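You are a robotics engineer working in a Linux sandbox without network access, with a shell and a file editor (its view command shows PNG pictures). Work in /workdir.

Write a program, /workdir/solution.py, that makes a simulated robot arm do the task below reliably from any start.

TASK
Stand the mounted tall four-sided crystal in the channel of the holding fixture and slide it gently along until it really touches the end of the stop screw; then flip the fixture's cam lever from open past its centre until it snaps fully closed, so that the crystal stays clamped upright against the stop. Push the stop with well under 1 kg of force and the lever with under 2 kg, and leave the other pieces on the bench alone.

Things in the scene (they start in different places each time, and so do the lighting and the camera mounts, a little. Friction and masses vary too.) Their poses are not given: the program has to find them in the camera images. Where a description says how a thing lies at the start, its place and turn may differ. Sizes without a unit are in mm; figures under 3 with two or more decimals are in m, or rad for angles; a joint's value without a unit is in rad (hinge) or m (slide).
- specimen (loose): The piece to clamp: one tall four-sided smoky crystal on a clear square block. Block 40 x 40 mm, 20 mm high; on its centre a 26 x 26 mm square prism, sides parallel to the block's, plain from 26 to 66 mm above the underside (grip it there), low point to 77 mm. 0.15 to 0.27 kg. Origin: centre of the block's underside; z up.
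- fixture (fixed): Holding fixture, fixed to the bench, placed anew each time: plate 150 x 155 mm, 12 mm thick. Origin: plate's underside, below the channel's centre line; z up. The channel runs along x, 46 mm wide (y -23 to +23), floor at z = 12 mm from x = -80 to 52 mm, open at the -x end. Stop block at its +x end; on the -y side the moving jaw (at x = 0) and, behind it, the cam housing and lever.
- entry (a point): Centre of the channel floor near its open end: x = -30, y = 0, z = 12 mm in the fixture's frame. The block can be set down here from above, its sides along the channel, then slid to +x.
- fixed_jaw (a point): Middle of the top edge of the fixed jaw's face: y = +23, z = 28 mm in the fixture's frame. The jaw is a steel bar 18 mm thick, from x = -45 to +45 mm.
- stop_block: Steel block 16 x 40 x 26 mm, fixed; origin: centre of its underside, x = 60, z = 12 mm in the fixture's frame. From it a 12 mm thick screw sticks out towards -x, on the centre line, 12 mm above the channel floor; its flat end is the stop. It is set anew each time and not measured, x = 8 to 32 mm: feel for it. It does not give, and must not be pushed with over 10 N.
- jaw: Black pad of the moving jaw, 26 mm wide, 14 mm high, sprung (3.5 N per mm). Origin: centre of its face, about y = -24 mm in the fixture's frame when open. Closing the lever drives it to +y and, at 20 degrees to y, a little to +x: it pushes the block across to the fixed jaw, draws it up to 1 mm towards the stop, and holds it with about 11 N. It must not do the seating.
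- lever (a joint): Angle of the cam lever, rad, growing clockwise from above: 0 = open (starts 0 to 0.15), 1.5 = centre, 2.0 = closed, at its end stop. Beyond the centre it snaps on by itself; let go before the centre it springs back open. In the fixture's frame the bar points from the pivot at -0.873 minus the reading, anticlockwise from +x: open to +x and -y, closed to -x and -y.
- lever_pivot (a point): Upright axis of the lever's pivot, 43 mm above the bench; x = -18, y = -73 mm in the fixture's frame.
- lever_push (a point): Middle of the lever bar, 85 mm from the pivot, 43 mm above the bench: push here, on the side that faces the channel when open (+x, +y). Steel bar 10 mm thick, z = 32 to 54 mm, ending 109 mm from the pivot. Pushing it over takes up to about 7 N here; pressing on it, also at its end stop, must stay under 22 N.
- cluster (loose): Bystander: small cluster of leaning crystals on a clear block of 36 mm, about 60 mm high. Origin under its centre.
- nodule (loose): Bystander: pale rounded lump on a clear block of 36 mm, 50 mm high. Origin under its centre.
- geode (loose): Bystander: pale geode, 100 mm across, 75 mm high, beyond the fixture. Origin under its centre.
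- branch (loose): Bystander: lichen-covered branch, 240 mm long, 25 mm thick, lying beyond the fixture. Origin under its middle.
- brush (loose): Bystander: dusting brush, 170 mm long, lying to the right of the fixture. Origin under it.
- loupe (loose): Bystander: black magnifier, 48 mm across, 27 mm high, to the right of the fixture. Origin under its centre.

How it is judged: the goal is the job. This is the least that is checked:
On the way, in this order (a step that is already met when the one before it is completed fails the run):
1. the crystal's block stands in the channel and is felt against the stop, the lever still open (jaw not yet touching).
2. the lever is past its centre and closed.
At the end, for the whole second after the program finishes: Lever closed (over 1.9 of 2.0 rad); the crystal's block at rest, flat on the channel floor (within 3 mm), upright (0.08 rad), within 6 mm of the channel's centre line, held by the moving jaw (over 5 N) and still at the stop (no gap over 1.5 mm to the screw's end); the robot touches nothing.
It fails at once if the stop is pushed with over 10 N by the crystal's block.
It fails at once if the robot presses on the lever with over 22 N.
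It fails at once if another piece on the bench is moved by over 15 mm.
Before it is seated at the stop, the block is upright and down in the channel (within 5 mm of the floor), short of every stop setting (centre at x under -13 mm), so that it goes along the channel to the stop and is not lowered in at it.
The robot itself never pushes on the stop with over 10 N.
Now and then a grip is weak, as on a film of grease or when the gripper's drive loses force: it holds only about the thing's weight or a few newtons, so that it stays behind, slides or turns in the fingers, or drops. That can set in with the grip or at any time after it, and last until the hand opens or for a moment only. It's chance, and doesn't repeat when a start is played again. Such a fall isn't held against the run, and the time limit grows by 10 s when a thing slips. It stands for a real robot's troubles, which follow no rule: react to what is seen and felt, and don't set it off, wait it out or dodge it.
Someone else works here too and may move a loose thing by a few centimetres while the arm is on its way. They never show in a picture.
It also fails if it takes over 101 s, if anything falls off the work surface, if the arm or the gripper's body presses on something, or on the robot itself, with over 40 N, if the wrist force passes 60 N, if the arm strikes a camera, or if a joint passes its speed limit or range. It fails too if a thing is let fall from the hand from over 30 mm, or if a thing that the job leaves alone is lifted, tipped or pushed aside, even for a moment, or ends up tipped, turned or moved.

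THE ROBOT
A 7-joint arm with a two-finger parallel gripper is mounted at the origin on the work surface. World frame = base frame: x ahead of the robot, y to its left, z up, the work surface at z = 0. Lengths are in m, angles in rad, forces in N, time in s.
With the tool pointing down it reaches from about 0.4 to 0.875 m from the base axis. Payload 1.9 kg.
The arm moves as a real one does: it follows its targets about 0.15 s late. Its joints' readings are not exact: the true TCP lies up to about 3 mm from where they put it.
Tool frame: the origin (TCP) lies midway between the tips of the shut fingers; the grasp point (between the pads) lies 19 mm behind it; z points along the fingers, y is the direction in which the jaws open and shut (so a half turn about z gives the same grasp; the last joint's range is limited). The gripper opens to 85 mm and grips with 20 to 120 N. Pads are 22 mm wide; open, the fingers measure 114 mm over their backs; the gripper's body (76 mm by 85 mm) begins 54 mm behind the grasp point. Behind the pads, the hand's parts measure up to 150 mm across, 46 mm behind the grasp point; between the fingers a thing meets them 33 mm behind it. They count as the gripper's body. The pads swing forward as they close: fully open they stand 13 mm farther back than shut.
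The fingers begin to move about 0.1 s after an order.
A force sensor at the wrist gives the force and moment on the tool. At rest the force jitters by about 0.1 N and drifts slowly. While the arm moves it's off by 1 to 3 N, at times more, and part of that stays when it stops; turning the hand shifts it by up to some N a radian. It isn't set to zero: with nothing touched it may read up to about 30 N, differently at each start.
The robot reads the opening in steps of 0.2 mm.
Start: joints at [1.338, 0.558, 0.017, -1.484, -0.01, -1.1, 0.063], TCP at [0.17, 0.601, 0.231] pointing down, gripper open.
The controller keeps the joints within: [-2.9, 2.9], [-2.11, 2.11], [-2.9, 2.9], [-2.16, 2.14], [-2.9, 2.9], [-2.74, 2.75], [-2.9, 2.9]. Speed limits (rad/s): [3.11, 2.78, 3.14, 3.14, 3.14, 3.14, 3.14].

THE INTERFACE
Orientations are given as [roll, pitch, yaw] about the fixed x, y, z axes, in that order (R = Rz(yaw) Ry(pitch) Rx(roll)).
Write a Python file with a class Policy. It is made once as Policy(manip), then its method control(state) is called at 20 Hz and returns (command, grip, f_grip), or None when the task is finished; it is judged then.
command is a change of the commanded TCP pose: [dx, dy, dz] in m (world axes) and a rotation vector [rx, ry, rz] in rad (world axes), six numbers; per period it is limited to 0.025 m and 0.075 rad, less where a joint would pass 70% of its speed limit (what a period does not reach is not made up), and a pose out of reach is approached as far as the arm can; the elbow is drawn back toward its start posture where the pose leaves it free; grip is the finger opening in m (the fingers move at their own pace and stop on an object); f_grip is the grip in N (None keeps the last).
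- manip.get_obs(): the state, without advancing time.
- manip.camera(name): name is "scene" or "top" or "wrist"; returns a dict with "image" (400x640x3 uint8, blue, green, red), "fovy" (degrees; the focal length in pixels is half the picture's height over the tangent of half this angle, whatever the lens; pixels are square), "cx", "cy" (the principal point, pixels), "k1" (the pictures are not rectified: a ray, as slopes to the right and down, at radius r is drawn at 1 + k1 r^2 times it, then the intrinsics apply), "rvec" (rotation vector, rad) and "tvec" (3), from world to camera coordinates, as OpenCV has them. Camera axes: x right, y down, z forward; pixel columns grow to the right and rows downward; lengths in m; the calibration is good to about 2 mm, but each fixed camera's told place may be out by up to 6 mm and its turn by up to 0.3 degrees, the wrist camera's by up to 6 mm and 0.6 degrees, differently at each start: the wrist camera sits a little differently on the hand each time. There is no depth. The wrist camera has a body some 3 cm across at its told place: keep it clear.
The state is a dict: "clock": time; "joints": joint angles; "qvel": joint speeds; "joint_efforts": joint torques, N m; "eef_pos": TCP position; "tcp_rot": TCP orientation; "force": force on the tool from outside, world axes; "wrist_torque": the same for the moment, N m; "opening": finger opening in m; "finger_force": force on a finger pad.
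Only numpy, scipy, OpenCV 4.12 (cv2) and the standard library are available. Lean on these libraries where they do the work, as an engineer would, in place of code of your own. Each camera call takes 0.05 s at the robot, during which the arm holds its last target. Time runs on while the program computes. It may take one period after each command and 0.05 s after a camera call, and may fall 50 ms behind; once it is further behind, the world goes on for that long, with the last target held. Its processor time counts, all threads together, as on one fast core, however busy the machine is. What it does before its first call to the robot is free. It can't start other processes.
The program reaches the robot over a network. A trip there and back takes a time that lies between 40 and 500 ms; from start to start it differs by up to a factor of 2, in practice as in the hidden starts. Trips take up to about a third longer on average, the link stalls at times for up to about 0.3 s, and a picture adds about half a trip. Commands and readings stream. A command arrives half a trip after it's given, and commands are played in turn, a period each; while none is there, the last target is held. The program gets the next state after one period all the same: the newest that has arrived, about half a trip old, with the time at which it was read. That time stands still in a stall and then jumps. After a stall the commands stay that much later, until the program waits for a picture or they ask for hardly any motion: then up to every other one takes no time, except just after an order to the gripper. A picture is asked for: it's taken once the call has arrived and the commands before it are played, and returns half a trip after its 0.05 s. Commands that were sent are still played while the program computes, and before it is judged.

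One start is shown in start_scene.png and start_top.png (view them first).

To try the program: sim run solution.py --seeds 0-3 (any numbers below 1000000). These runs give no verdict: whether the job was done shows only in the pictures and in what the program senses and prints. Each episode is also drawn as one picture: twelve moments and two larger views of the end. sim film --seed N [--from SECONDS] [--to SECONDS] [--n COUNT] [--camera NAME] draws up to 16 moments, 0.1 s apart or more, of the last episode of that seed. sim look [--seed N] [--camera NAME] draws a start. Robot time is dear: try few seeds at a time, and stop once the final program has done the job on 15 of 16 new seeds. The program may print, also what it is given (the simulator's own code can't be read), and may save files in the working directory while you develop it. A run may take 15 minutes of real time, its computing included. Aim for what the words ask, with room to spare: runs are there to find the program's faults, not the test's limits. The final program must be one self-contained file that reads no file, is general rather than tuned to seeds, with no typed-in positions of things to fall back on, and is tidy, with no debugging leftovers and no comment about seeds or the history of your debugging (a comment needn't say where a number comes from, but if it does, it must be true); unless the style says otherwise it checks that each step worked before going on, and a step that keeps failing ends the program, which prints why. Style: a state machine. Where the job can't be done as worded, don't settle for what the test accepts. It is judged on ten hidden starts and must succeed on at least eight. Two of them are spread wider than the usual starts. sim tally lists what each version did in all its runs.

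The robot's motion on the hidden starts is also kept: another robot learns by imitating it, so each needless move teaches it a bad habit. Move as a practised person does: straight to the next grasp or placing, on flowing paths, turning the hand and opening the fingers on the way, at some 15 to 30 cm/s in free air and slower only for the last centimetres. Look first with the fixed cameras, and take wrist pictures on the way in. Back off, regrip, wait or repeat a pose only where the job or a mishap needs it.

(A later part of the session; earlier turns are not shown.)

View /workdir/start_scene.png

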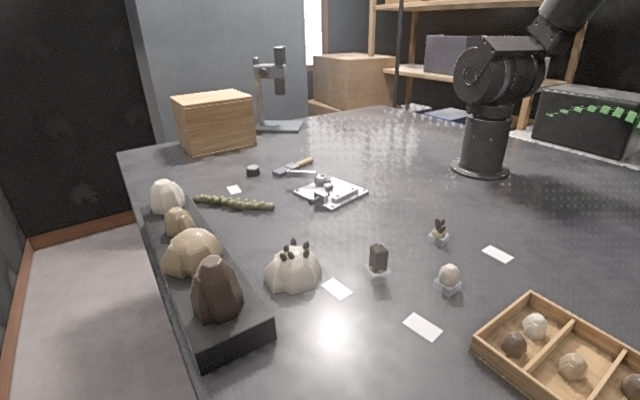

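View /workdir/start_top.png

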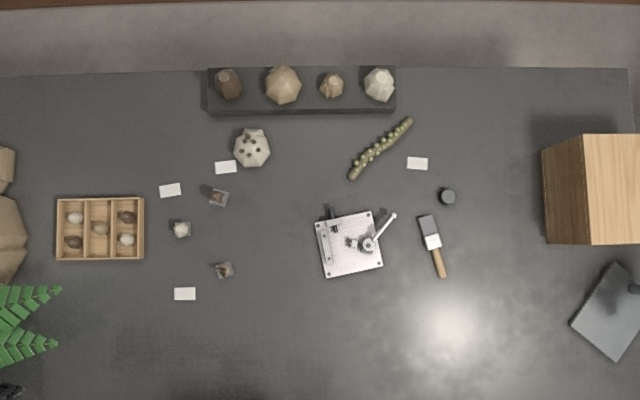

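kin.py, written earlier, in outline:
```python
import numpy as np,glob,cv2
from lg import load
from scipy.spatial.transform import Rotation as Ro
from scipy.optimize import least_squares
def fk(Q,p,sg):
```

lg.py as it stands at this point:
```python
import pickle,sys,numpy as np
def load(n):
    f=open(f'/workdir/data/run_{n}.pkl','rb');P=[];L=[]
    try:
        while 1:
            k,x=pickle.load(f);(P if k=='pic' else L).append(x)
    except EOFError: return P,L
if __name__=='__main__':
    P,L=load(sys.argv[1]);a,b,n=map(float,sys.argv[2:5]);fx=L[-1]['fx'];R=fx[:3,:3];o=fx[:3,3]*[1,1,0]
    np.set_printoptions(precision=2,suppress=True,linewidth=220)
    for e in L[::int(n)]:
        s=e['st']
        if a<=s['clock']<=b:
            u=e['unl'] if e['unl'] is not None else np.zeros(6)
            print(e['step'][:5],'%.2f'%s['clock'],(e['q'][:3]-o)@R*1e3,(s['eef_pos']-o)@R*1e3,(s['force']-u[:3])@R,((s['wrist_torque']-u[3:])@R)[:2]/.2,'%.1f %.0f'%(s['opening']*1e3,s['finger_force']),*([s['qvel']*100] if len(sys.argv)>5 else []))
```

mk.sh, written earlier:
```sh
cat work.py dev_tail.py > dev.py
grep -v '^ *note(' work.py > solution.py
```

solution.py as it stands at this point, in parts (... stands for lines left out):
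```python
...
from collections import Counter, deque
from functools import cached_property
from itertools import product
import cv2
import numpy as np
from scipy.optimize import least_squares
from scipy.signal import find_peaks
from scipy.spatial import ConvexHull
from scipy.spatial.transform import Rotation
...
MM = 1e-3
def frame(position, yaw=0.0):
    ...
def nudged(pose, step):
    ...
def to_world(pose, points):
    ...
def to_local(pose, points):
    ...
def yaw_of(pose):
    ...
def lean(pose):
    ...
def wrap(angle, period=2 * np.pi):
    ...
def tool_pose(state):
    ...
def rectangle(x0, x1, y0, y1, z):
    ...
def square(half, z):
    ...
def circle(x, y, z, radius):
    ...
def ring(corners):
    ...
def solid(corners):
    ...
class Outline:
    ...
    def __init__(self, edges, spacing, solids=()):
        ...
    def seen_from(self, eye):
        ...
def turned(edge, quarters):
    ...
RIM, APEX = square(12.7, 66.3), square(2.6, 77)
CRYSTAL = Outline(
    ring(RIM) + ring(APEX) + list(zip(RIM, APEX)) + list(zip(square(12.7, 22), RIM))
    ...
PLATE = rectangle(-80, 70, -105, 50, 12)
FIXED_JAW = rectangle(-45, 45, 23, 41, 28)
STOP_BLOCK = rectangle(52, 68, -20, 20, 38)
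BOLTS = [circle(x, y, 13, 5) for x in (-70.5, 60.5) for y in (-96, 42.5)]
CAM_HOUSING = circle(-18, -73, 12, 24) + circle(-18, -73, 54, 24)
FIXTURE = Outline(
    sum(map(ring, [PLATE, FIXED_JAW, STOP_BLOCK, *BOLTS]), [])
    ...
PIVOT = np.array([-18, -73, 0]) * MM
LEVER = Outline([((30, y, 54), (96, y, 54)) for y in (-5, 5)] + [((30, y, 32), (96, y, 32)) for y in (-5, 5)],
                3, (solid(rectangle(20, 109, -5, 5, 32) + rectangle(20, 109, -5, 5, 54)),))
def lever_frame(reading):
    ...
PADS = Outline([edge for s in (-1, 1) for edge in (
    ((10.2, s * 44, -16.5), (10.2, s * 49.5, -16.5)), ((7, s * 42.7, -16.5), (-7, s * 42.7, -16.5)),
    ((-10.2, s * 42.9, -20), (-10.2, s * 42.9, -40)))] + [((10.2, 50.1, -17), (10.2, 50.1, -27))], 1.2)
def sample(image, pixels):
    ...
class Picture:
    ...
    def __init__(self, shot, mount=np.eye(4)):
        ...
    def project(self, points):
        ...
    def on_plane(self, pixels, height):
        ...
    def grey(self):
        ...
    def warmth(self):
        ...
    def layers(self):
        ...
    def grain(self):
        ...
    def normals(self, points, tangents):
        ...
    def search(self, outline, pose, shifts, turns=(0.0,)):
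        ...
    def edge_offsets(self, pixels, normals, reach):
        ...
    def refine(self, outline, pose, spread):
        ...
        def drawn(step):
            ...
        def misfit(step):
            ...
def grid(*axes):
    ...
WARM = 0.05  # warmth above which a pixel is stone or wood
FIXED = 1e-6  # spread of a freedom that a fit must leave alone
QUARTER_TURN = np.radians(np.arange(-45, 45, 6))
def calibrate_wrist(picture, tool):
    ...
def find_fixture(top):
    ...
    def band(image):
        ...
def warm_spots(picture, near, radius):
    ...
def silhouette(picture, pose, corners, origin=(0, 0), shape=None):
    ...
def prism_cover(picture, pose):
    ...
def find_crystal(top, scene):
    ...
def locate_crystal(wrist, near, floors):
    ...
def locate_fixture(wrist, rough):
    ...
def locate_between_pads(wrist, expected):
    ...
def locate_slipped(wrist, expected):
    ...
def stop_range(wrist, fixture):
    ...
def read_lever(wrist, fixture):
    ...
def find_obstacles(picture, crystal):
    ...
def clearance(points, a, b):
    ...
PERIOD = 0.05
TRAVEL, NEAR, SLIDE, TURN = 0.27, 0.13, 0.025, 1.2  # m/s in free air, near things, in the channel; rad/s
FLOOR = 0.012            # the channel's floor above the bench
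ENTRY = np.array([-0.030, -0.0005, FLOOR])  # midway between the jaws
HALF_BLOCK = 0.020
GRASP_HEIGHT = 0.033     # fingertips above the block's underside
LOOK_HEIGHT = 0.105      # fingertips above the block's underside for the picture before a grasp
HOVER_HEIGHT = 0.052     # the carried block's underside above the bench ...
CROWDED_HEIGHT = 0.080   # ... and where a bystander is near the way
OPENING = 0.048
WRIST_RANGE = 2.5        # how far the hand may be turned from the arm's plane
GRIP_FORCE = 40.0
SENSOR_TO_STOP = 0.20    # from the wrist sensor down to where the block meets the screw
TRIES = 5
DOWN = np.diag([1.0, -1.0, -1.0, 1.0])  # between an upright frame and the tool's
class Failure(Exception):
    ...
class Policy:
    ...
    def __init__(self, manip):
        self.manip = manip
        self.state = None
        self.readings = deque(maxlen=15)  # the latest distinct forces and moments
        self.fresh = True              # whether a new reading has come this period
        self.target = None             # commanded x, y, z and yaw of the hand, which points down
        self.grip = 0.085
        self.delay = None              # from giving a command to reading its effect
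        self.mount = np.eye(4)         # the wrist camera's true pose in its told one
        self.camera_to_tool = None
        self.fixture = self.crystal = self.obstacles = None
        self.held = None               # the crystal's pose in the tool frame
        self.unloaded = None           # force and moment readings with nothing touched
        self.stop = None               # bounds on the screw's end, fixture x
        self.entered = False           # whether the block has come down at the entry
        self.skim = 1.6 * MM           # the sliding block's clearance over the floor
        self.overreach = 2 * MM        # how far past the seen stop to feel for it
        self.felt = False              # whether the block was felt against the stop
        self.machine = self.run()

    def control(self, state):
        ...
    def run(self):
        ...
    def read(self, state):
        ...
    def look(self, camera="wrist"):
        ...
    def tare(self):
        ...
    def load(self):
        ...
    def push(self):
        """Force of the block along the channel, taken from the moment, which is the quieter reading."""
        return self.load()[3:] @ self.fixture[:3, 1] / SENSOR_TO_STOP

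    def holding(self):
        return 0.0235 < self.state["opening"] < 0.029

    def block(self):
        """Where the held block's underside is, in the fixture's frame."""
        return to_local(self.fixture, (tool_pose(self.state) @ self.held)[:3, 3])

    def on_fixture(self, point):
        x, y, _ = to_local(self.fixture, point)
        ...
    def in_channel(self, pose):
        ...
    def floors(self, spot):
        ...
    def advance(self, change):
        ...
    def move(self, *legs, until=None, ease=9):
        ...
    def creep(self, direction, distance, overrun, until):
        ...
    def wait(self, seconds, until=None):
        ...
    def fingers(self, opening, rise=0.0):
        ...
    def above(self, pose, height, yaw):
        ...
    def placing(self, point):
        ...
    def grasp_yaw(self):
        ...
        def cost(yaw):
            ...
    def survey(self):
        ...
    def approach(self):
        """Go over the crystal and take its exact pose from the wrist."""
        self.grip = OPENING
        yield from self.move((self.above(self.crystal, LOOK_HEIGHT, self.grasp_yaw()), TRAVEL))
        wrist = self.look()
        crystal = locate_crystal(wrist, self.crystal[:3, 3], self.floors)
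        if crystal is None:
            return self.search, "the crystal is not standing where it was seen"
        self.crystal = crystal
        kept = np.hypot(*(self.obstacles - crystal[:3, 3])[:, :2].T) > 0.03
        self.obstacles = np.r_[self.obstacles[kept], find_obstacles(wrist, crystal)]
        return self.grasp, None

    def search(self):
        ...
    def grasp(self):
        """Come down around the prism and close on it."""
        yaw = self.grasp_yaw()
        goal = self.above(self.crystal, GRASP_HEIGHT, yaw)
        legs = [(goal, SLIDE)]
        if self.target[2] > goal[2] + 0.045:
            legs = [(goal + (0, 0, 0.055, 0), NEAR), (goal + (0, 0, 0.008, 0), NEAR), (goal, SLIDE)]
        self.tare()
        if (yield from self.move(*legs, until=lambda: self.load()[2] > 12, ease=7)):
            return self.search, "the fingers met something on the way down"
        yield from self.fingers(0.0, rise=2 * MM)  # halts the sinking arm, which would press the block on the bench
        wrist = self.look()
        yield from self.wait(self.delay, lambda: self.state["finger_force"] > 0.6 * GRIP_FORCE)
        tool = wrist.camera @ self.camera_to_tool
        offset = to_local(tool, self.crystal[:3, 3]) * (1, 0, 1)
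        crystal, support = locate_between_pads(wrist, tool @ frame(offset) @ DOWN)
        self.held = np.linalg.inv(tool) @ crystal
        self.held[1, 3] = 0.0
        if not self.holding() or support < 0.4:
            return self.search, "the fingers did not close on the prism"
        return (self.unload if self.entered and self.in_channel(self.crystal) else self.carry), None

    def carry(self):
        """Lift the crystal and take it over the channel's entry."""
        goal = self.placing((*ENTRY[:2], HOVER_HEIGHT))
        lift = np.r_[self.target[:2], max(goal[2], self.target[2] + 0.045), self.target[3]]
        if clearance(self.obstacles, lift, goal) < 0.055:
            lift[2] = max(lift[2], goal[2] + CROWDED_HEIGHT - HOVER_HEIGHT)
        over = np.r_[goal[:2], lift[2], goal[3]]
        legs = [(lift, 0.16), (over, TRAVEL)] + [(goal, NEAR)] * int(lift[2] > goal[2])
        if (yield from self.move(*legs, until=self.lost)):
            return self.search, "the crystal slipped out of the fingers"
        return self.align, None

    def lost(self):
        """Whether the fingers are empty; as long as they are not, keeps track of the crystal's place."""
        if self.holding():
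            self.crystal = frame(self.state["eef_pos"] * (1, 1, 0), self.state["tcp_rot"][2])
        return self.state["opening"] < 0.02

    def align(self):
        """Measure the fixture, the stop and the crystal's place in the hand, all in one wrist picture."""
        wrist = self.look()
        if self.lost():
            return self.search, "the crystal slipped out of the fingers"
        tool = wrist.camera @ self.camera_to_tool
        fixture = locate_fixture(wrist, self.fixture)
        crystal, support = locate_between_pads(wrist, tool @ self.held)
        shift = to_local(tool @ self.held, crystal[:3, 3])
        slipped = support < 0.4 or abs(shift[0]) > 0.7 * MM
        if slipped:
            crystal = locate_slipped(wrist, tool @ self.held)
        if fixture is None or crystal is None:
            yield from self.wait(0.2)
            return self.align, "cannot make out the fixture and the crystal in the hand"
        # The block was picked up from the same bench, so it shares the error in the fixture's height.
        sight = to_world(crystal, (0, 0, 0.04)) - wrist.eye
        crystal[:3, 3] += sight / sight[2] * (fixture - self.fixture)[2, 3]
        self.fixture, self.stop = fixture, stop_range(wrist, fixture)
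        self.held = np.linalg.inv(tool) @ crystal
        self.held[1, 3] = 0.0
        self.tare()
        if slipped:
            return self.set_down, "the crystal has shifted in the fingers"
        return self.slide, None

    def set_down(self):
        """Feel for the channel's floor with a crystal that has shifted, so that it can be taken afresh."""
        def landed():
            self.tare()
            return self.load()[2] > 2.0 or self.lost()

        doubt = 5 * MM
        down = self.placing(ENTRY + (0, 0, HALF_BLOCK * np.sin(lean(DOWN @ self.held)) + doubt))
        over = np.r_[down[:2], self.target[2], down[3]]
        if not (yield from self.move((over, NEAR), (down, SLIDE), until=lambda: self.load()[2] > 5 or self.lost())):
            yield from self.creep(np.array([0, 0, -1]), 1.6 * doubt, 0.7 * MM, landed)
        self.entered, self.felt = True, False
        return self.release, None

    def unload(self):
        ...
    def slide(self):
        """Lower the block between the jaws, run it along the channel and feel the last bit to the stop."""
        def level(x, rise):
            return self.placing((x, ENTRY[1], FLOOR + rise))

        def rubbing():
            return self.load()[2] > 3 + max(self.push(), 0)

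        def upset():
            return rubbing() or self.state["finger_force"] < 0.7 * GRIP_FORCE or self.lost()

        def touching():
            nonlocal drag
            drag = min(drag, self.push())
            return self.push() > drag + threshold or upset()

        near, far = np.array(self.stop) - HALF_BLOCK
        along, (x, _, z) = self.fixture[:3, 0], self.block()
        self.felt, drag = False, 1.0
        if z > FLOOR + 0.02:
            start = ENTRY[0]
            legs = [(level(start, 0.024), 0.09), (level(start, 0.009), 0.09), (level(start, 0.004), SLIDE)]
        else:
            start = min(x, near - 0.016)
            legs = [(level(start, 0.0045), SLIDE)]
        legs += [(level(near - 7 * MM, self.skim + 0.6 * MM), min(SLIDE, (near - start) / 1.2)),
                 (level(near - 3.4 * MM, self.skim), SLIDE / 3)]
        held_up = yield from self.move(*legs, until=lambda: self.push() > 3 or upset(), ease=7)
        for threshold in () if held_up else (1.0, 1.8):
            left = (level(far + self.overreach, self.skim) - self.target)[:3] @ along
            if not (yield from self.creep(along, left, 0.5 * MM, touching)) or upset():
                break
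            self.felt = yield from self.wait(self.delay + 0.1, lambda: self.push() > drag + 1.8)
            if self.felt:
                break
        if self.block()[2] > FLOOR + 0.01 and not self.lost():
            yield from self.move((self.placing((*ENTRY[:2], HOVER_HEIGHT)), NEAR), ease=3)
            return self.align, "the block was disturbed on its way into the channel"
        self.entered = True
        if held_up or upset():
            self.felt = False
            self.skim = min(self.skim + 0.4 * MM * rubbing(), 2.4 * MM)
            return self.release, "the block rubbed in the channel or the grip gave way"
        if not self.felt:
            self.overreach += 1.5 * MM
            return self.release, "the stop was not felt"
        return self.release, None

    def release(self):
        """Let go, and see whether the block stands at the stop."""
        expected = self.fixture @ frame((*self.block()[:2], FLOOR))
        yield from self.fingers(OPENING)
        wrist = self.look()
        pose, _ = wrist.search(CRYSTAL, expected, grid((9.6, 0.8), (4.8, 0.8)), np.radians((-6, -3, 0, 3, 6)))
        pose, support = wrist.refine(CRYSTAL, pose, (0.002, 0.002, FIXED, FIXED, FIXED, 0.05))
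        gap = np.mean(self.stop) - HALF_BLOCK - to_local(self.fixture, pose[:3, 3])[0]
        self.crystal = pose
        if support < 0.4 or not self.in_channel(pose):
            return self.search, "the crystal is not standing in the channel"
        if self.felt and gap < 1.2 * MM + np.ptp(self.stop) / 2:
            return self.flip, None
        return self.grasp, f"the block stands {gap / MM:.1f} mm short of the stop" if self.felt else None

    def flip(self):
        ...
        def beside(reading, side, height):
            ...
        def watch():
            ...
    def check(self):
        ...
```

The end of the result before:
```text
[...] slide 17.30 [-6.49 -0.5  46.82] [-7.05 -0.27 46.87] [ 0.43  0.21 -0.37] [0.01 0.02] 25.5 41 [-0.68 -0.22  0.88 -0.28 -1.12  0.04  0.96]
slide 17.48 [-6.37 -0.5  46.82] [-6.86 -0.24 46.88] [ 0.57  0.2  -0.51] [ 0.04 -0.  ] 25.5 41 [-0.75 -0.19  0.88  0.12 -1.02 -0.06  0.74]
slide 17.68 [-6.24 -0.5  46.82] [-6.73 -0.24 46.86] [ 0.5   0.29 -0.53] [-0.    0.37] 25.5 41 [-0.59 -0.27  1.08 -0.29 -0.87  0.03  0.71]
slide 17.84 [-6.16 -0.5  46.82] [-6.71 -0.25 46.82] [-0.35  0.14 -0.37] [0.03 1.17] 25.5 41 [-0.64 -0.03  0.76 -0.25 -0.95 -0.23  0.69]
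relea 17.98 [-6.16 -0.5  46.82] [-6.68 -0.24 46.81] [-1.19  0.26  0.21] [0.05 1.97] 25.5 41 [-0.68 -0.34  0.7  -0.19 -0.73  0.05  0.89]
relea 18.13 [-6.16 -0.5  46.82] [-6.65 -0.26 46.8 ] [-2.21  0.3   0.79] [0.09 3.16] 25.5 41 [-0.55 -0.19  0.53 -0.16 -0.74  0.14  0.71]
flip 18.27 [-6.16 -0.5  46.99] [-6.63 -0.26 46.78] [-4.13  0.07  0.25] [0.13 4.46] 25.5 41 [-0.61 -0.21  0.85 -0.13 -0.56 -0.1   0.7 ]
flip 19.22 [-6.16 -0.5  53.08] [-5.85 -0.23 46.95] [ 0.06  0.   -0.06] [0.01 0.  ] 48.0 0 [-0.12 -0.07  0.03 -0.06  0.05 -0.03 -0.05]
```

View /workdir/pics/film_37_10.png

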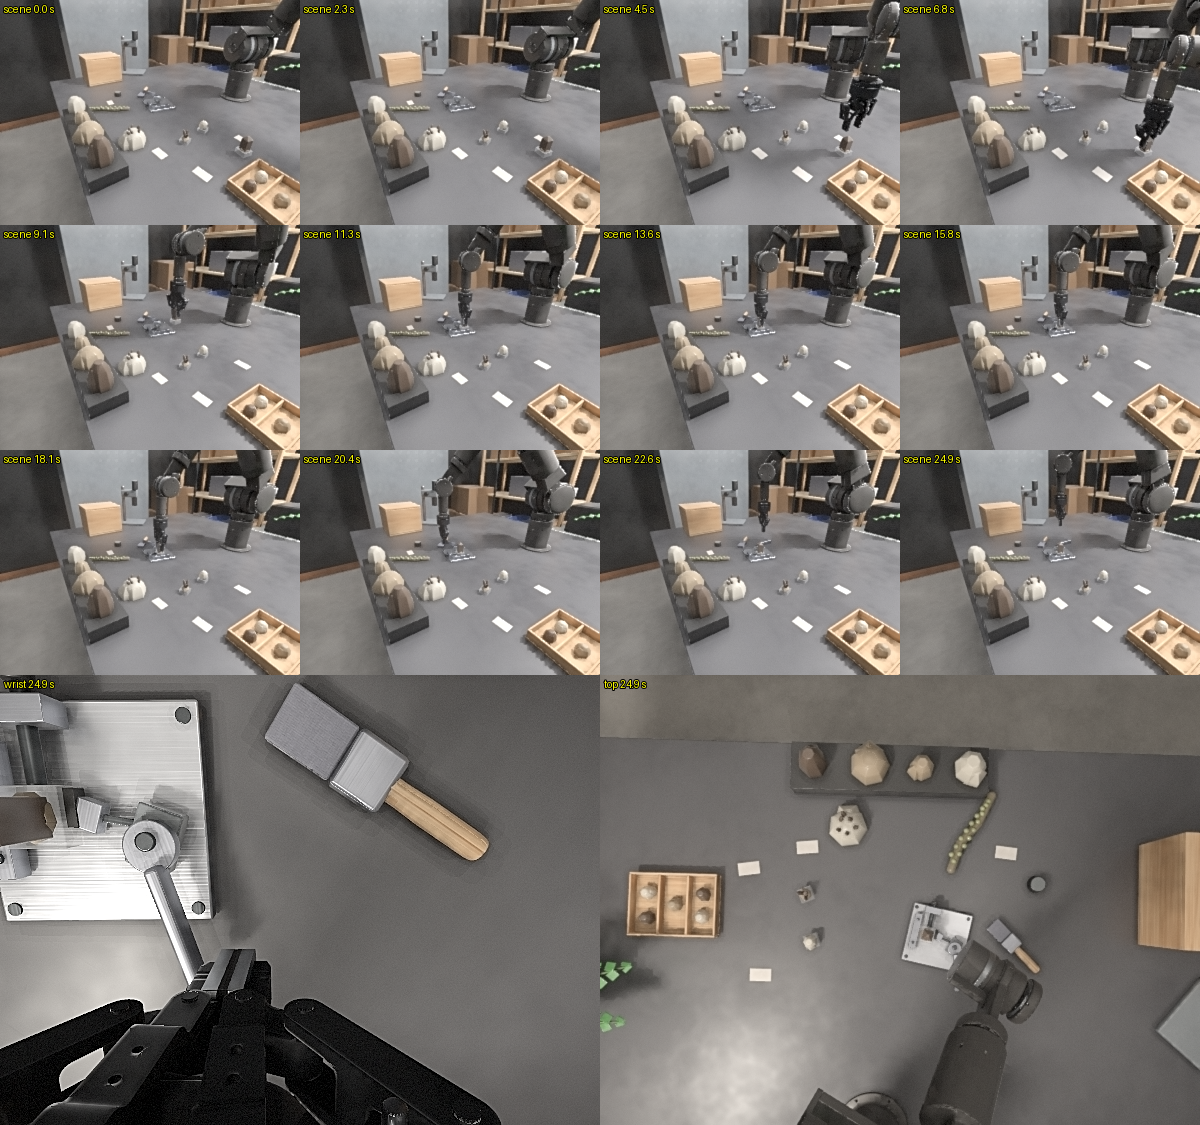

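```bash
cd /workdir; cat > t8.py <<'E'
from kin import *
for n,L in R.items():
    q=np.array([e['st']['joints'] for e in L]);p_=np.array([e['st']['eef_pos'] for e in L]);r=np.hypot(p_[:,0],p_[:,1]);i=r.argmin()
    tilt=np.degrees(np.arccos(-Ro.from_euler('xyz',[e['st']['tcp_rot'] for e in L]).as_matrix()[:,2,2]))
    P_,_=load(n);print(n,'rmin %.3f'%r[i],L[i]['step'],'q4min %.3f'%q[:,3].min(),'tilt %.2f'%tilt.max(),'cmd rmin %.3f'%min(np.hypot(*e['q'][:2]) for e in L),'end err',(P_[-1]['st']['eef_pos']-L[-1]['q'][:3])*1e3, q[i].round(2))
for z in(.037,.085,.135):
  for q3 in(-.6,-.3,0,.3):
    def res(v):
        q=np.array([[0,v[0],q3,-2.16,v[1],v[2],0]]);x,r,_=fk(q,p,sg);a=(r*off).apply([0,0,1])[0];return [x[0,2]-z,a[0],a[1]]
    v=least_squares(res,[.6,0,-.4]).x;x=fk(np.array([[0,v[0],q3,-2.16,v[1],v[2],0]]),p,sg)[0][0];print(z,q3,np.hypot(x[0],x[1]).round(3),end=' | ')
  print()
E
python3 t8.py
```

```text
489_-57 rmin 0.444 check q4min -2.083 tilt 0.63 cmd rmin 0.448 end err [-0.6194  3.5544 -0.6666] [-0.27  0.55 -0.13 -2.07  0.14 -0.53 -0.53]
586_100 rmin 0.549 approach q4min -1.754 tilt 0.57 cmd rmin 0.547 end err [-2.5307 -0.7446 -2.5   ] [ 0.95  0.54 -0.15 -1.74  0.1  -0.86 -0.06]
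538_-135 rmin 0.514 flip q4min -1.917 tilt 0.62 cmd rmin 0.518 end err [-1.3756  1.9523 -0.5264] [-0.43  0.62 -0.05 -1.91  0.06 -0.61 -0.49]
520_-1 rmin 0.426 check q4min -2.123 tilt 0.63 cmd rmin 0.431 end err [-0.7782  1.75   -0.2436] [-0.07  0.56 -0.14 -2.12  0.16 -0.48 -0.1 ]
461_-58 rmin 0.419 flip q4min -2.133 tilt 0.60 cmd rmin 0.423 end err [-1.2548  2.831  -0.8773] [-0.24  0.54 -0.17 -2.12  0.2  -0.5  -0.54]
495_-3 rmin 0.421 check q4min -2.133 tilt 0.66 cmd rmin 0.424 end err [-1.0148  2.5538 -0.5046] [-0.09  0.57 -0.15 -2.13  0.19 -0.46 -0.32]
504_-127 rmin 0.458 flip q4min -2.053 tilt 0.72 cmd rmin 0.462 end err [-0.3846  1.7766 -0.2498] [-0.39  0.57 -0.1  -2.05  0.11 -0.53 -0.36]
605_-97 rmin 0.535 check q4min -1.865 tilt 0.67 cmd rmin 0.539 end err [-1.7984  0.1996 -0.0817] [-0.3   0.65 -0.04 -1.86  0.04 -0.63 -0.14]
522_-8 rmin 0.432 flip q4min -2.113 tilt 0.68 cmd rmin 0.437 end err [-1.3895  3.2565 -0.8339] [-0.11  0.56 -0.12 -2.11  0.14 -0.49 -0.19]
472_52 rmin 0.407 flip q4min -2.138 tilt 0.82 cmd rmin 0.413 end err [-1.8174  2.0776 -0.8924] [ 0.04  0.56 -0.24 -2.14  0.28 -0.48 -0.48]
542_22 rmin 0.488 check q4min -1.983 tilt 0.67 cmd rmin 0.492 end err [-1.3141  2.5651 -0.5975] [-0.11  0.6  -0.07 -1.98  0.08 -0.57 -0.38]
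0.037 -0.6 0.357 | 0.037 -0.3 0.392 | 0.037 0 0.436 | 0.037 0.3 0.476 | 
0.085 -0.6 0.356 | 0.085 -0.3 0.39 | 0.085 0 0.427 | 0.085 0.3 0.462 | 
0.135 -0.6 0.349 | 0.135 -0.3 0.379 | 0.135 0 0.411 | 0.135 0.3 0.442 |
```

```bash
cd /workdir; python3 - <<'E'
from lg import *
for n,t in(('538_-135',4.0),('522_-8',3.4),('542_22',4.2),('489_-57',3.7)):
    P,L=load(n);T=[e['st']['clock'] for e in L];p=np.array([e['st']['eef_pos'] for e in L]);x=np.array([np.interp(t,T,p[:,i]) for i in range(3)])
    g=[e['q'] for e in L if e['step']=='grasp'][-1]
    print(n,(x-g[:3]).round(3),np.linalg.norm(x-g[:3]).round(3),'look at',P[3]['st']['clock'])
E
python3 - <<'E'
s=open('/workdir/work.py').read()
def rep(a,b,new):
    global s
    i=s.index(a);j=s.index(b,i);s=s[:i]+new+s[j:]
def sub(a,b):
    global s
    assert a in s,a
    s=s.replace(a,b)
sub("self.skim = 1.6 * MM","self.skim = 1.8 * MM")
sub("level(near - 7 * MM, self.skim + 0.6 * MM)","level(near - 7.5 * MM, self.skim + 0.5 * MM)")
sub("level(near - 3.4 * MM, self.skim)","level(near - STAND_OFF, self.skim)")
sub("TRIES = 5\n","STAND_OFF = 0.0043       # creep from here: on slowing down, sticking joints can jerk the hand on by 2.5 mm\nTRIES = 5\n")
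sub('''        yield from self.move((self.above(self.crystal, LOOK_HEIGHT, self.grasp_yaw()), TRAVEL))
''','''        goal = self.above(self.crystal, LOOK_HEIGHT, self.grasp_yaw())
        rise = [(np.r_[self.target[:2], goal[2], self.target[3]], NEAR)] if self.target[2] < goal[2] else []
        yield from self.move(*rise, (goal, TRAVEL))
''')
s=s.replace('return self.search, "the crystal slipped out of the fingers"','return self.approach, "the crystal slipped out of the fingers"')
sub('''            self.crystal = frame(self.state["eef_pos"] * (1, 1, 0), self.state["tcp_rot"][2])
''','''            spot = self.state["eef_pos"]
            self.crystal = frame((*spot[:2], self.floors(spot).max()), self.state["tcp_rot"][2])
''')
sub('''    def block(self):''','''    def weak(self):
        return self.state["finger_force"] < 0.7 * GRIP_FORCE

    def block(self):''')
sub('self.state["finger_force"] < 0.7 * GRIP_FORCE or self.lost()','self.weak() or self.lost()')
sub('lambda: self.state["finger_force"] > 0.6 * GRIP_FORCE)','lambda: not self.weak())')
sub('''            return self.search, "the fingers did not close on the prism"
''','''            return self.approach, "the fingers did not close on the prism"
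        if self.weak():
            yield from self.fingers(OPENING)
            return self.grasp, "the grip is weak"
''')
sub("        if slipped:\n            return self.set_down, \"the crystal has shifted in the fingers\"","        if slipped or self.weak():\n            return self.set_down, \"the crystal is not held firmly\"")
sub('''        self.entered = True
        note("stop felt"''','''        self.entered = True
        if self.lost():
            return self.approach, "the crystal slipped out of the fingers"
        note("stop felt"''')
sub('''        self.entered, self.felt = True, False
''','''        self.entered, self.felt = True, False
        if self.lost():
            return self.approach, "the crystal slipped out of the fingers"
''')
sub('return self.search, "the fingers met something','return self.approach, "the fingers met something')
sub('return self.search, "the crystal is not standing in the channel"','return self.approach, "the crystal is not standing in the channel"')
open('/workdir/work.py','w').write(s)
E
sh mk.sh; sim run dev.py --seeds 12-17 | grep -v -E "STATE|\. fixture|delay|carry \[|lever 2"
```

```text
538_-135 [-0.114  0.118  0.099] 0.191 look at 4.7333
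522_-8 [-0.169  0.134  0.139] 0.257 look at 4.5833
542_22 [-0.109  0.039  0.099] 0.152 look at 4.9083
489_-57 [-0.073  0.105  0.113] 0.171 look at 4.5167
seed 12: ran (23.43 s, 0.69 s of it while the program computed)
  peaks (forces smoothed over 0.04 s; joint_speed as a share of its limit): {'wrist_N': 10.08, 'joint_speed': 0.18}
  printed:
      . file 602_-77
      . sighted [0.356 0.233 0.   ] 0.905 0.905
      . moved [-4.289 -2.217  0.   ] 1.011
      . grip 0.026 41.643 [-0.361 -0.    33.817] [-0.782  0.    33.817] 0.618
      . held [0.32  0.505 0.   ] 0.568
      . stop [17.9] 0.644
      . stop felt True [-2.916 -0.325 13.794] -2.7 1.888 -0.133 [-2.14   0.969  1.666  0.055  0.381  0.024] 40.075
      . released [-2.93  -0.409 12.   ] -0.135 0.623 0.23
      . lever 1.98 0.385
      . final [-2.963  3.041 12.   ] 0.263 0.75
    Done: the crystal is clamped against the stop.
      . PEAK push 5.0 floor 3.1 lever 11.3
seed 13: ran (50.28 s, 0.53 s of it while the program computed)
  peaks (forces smoothed over 0.04 s; joint_speed as a share of its limit): {'wrist_N': 37.67, 'joint_speed': 0.18}; upsets: ['specimen was moved 32 mm at 3.6 s']
  printed:
      . file 577_-71
      . sighted [ 0.517  0.316 -0.   ] 0.418 0
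      . sighted [0.417 0.287 0.   ] 0.791 0.714
      . moved [-25.058 -29.512   0.   ] -14.389
      . grip 0.026 43.485 [ 0.128  0.    33.191] [-0.388  0.    33.191] 0.67
      . held [0.143 0.024 0.   ] 0.59
      . stop [15.9] 0.471
    10.0 s: the crystal is not held firmly
      . floor [-29.919  -0.287  17.06 ] [-0.092  0.342  3.015  0.104  0.115 -0.005]
      . released [-30.557  -0.193  12.   ] -0.25 0.513 25.857
      . grip 0.026 42.013 [-1.533 -0.    35.737] [-1.468  0.    35.737] 0.471
      . stop felt True [-5.926 -0.147 13.79 ] -4.7 1.673 -0.139 [-1.336 -0.437 -0.321 -0.058  0.331 -0.017] 39.543
      . released [-6.516 -0.378 12.   ] -0.513 0.595 1.816
    24.1 s: the block stands 1.8 mm short of the stop
      . grip 0.026 40.667 [-0.529  0.    33.217] [ 0.576  0.    33.217] 0.559
      . stop felt True [-5.187 -0.315 13.699] -4.7 0.934 -0.884 [-1.176  1.388 -9.896  0.138  0.199 -0.018] 39.376
      . released [-6.553 -0.169 12.   ] -0.259 0.651 1.853
    35.4 s: the block stands 1.9 mm short of the stop
      . grip 0.026 40.386 [-3.805 -0.    34.488] [-3.474  0.    34.488] 0.535
      . stop felt True [-5.987 -0.431 13.97 ] -4.7 2.67 0.166 [-2.116 -0.675 -1.6   -0.056  0.531  0.004] 39.409
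      . released [-6.731 -0.898 12.   ] 0.221 0.505 2.031
    45.5 s: the block stands 2.0 mm short of the stop
      . grip 0.026 42.625 [-1.308  0.    33.21 ] [-0.857  0.    33.21 ] 0.48
      . stop felt False [-8.403 -0.131 17.34 ] -4.7 0.038 1.0 [ 0.157 -0.196  0.533 -0.002  0.007  0.003] 19.177
    47.8 s: the block rubbed in the channel or the grip gave way
      . released [-8.858 -1.376 12.   ] -0.047 0.61 4.158
    Stopped: 'grasp' was tried 5 times; last trouble: the block rubbed in the channel or the grip gave way.
seed 14: ran (42.9 s, 0.57 s of it while the program computed)
  peaks (forces smoothed over 0.04 s; joint_speed as a share of its limit): {'wrist_N': 9.79, 'joint_speed': 0.24}
  printed:
      . file 631_4
      . sighted [0.525 0.123 0.   ] 0.896 0.896
      . moved [ 0.293 -0.722  0.   ] 1.838
      . grip 0.026 39.847 [-0.155 -0.    33.554] [-0.528  0.    33.554] 0.645
      . held [-0.338  0.237  0.   ] 0.58
      . stop [30.5] 0.317
      . stop felt False [10.844 -0.154 13.535] 9.9 -0.016 -0.08 [ 0.41   0.29  -0.248  0.031  0.002  0.001] 39.325
    18.1 s: the stop was not felt
      . released [ 8.828 -0.189 12.   ] 0.132 0.705 1.072
      . grip 0.026 42.059 [-1.543  0.    35.511] [-1.484  0.    35.511] 0.56
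      . stop felt True [ 9.566  0.201 13.725] 9.9 2.087 -0.028 [-2.749  0.25  -0.849  0.089  0.441  0.025] 41.943
      . released [ 8.171 -0.417 12.   ] 0.157 0.615 1.729
    27.7 s: the block stands 1.7 mm short of the stop
      . grip 0.026 40.727 [-1.029  0.    33.518] [-0.077  0.    33.518] 0.63
      . stop felt True [ 9.481 -0.651 13.833] 9.9 2.078 -0.122 [-2.12   0.21   0.759  0.007  0.424  0.005] 39.723
      . released [ 9.293 -0.464 12.   ] 0.221 0.695 0.607
      . final [10.31   3.443 12.   ] -0.41 0.788
    Done: the crystal is clamped against the stop.
      . PEAK push 5.1 floor 2.3 lever 10.4
seed 15: ran (23.44 s, 0.61 s of it while the program computed)
  peaks (forces smoothed over 0.04 s; joint_speed as a share of its limit): {'wrist_N': 9.24, 'joint_speed': 0.2}
  printed:
      . file 474_-15
      . sighted [0.398 0.213 0.   ] 0.799 0.799
      . moved [-1.158  1.116  0.   ] 1.906
      . grip 0.026 41.207 [-0.15   0.    33.515] [-0.59   0.    33.515] 0.528
      . held [0.086 0.234 0.   ] 0.618
      . stop [18.2] 0.3
      . stop felt True [-2.74  -0.162 13.949] -2.4 2.169 -0.089 [-2.305  0.705  1.075  0.085  0.426 -0.001] 39.826
      . released [-2.991 -0.511 12.   ] -0.159 0.663 0.591
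      . final [-2.731  2.807 12.   ] 0.331 0.731
    Done: the crystal is clamped against the stop.
      . PEAK push 5.2 floor 2.9 lever 9.2
seed 16: ran (23.39 s, 0.57 s of it while the program computed)
  peaks (forces smoothed over 0.04 s; joint_speed as a share of its limit): {'wrist_N': 9.94, 'joint_speed': 0.21}; upsets: ['specimen was moved 20 mm at 2.8 s']
  printed:
      . file 615_-161
      . sighted [0.375 0.226 0.   ] 0.843 0.842
      . moved [19.189  3.589  0.   ] 1.828
      . grip 0.026 42.11 [-0.308  0.    33.609] [-0.844  0.    33.609] 0.688
      . held [ 0.27 -0.08  0.  ] 0.54
      . stop [27.7] 0.48
      . stop felt True [ 6.932 -0.155 13.747] 7.1 2.219 -0.021 [-2.228  0.42  -1.181  0.07   0.44   0.008] 40.673
      . released [ 6.416 -0.266 12.   ] 0.173 0.65 0.684
      . final [ 7.205  3.501 12.   ] -0.105 0.897
    Done: the crystal is clamped against the stop.
      . PEAK push 6.0 floor 1.0 lever 10.9
seed 17: ran (23.35 s, 0.56 s of it while the program computed)
  peaks (forces smoothed over 0.04 s; joint_speed as a share of its limit): {'wrist_N': 23.44, 'joint_speed': 0.16}
  printed:
      . file 525_-81
      . sighted [0.511 0.319 0.   ] 0.878 0.878
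      . moved [ 6.513 -2.484  0.   ] -1.01
      . grip 0.026 42.375 [-0.179  0.    33.075] [-0.627  0.    33.075] 0.663
      . held [ 0.164 -0.06   0.   ] 0.648
      . stop [12.4] 0.761
      . stop felt True [-7.845 -0.254 13.655] -8.2 2.279 -0.048 [-2.09   0.14  -0.533 -0.003  0.456  0.006] 39.658
      . released [-8.43 -0.39 12.  ] -0.351 0.734 0.23
      . final [-8.097  3.579 12.   ] -0.103 0.81
    Done: the crystal is clamped against the stop.
      . PEAK push 4.4 floor 0.9 lever 10.4
seed 12 drawn, picture: /workdir/pics/film_43_12.png
seed 13 drawn, picture: /workdir/pics/film_43_13.png
seed 14 drawn, picture: /workdir/pics/film_43_14.png
seed 15 drawn, picture: /workdir/pics/film_43_15.png
seed 16 drawn, picture: /workdir/pics/film_43_16.png
seed 17 drawn, picture: /workdir/pics/film_43_17.png
6 run
```

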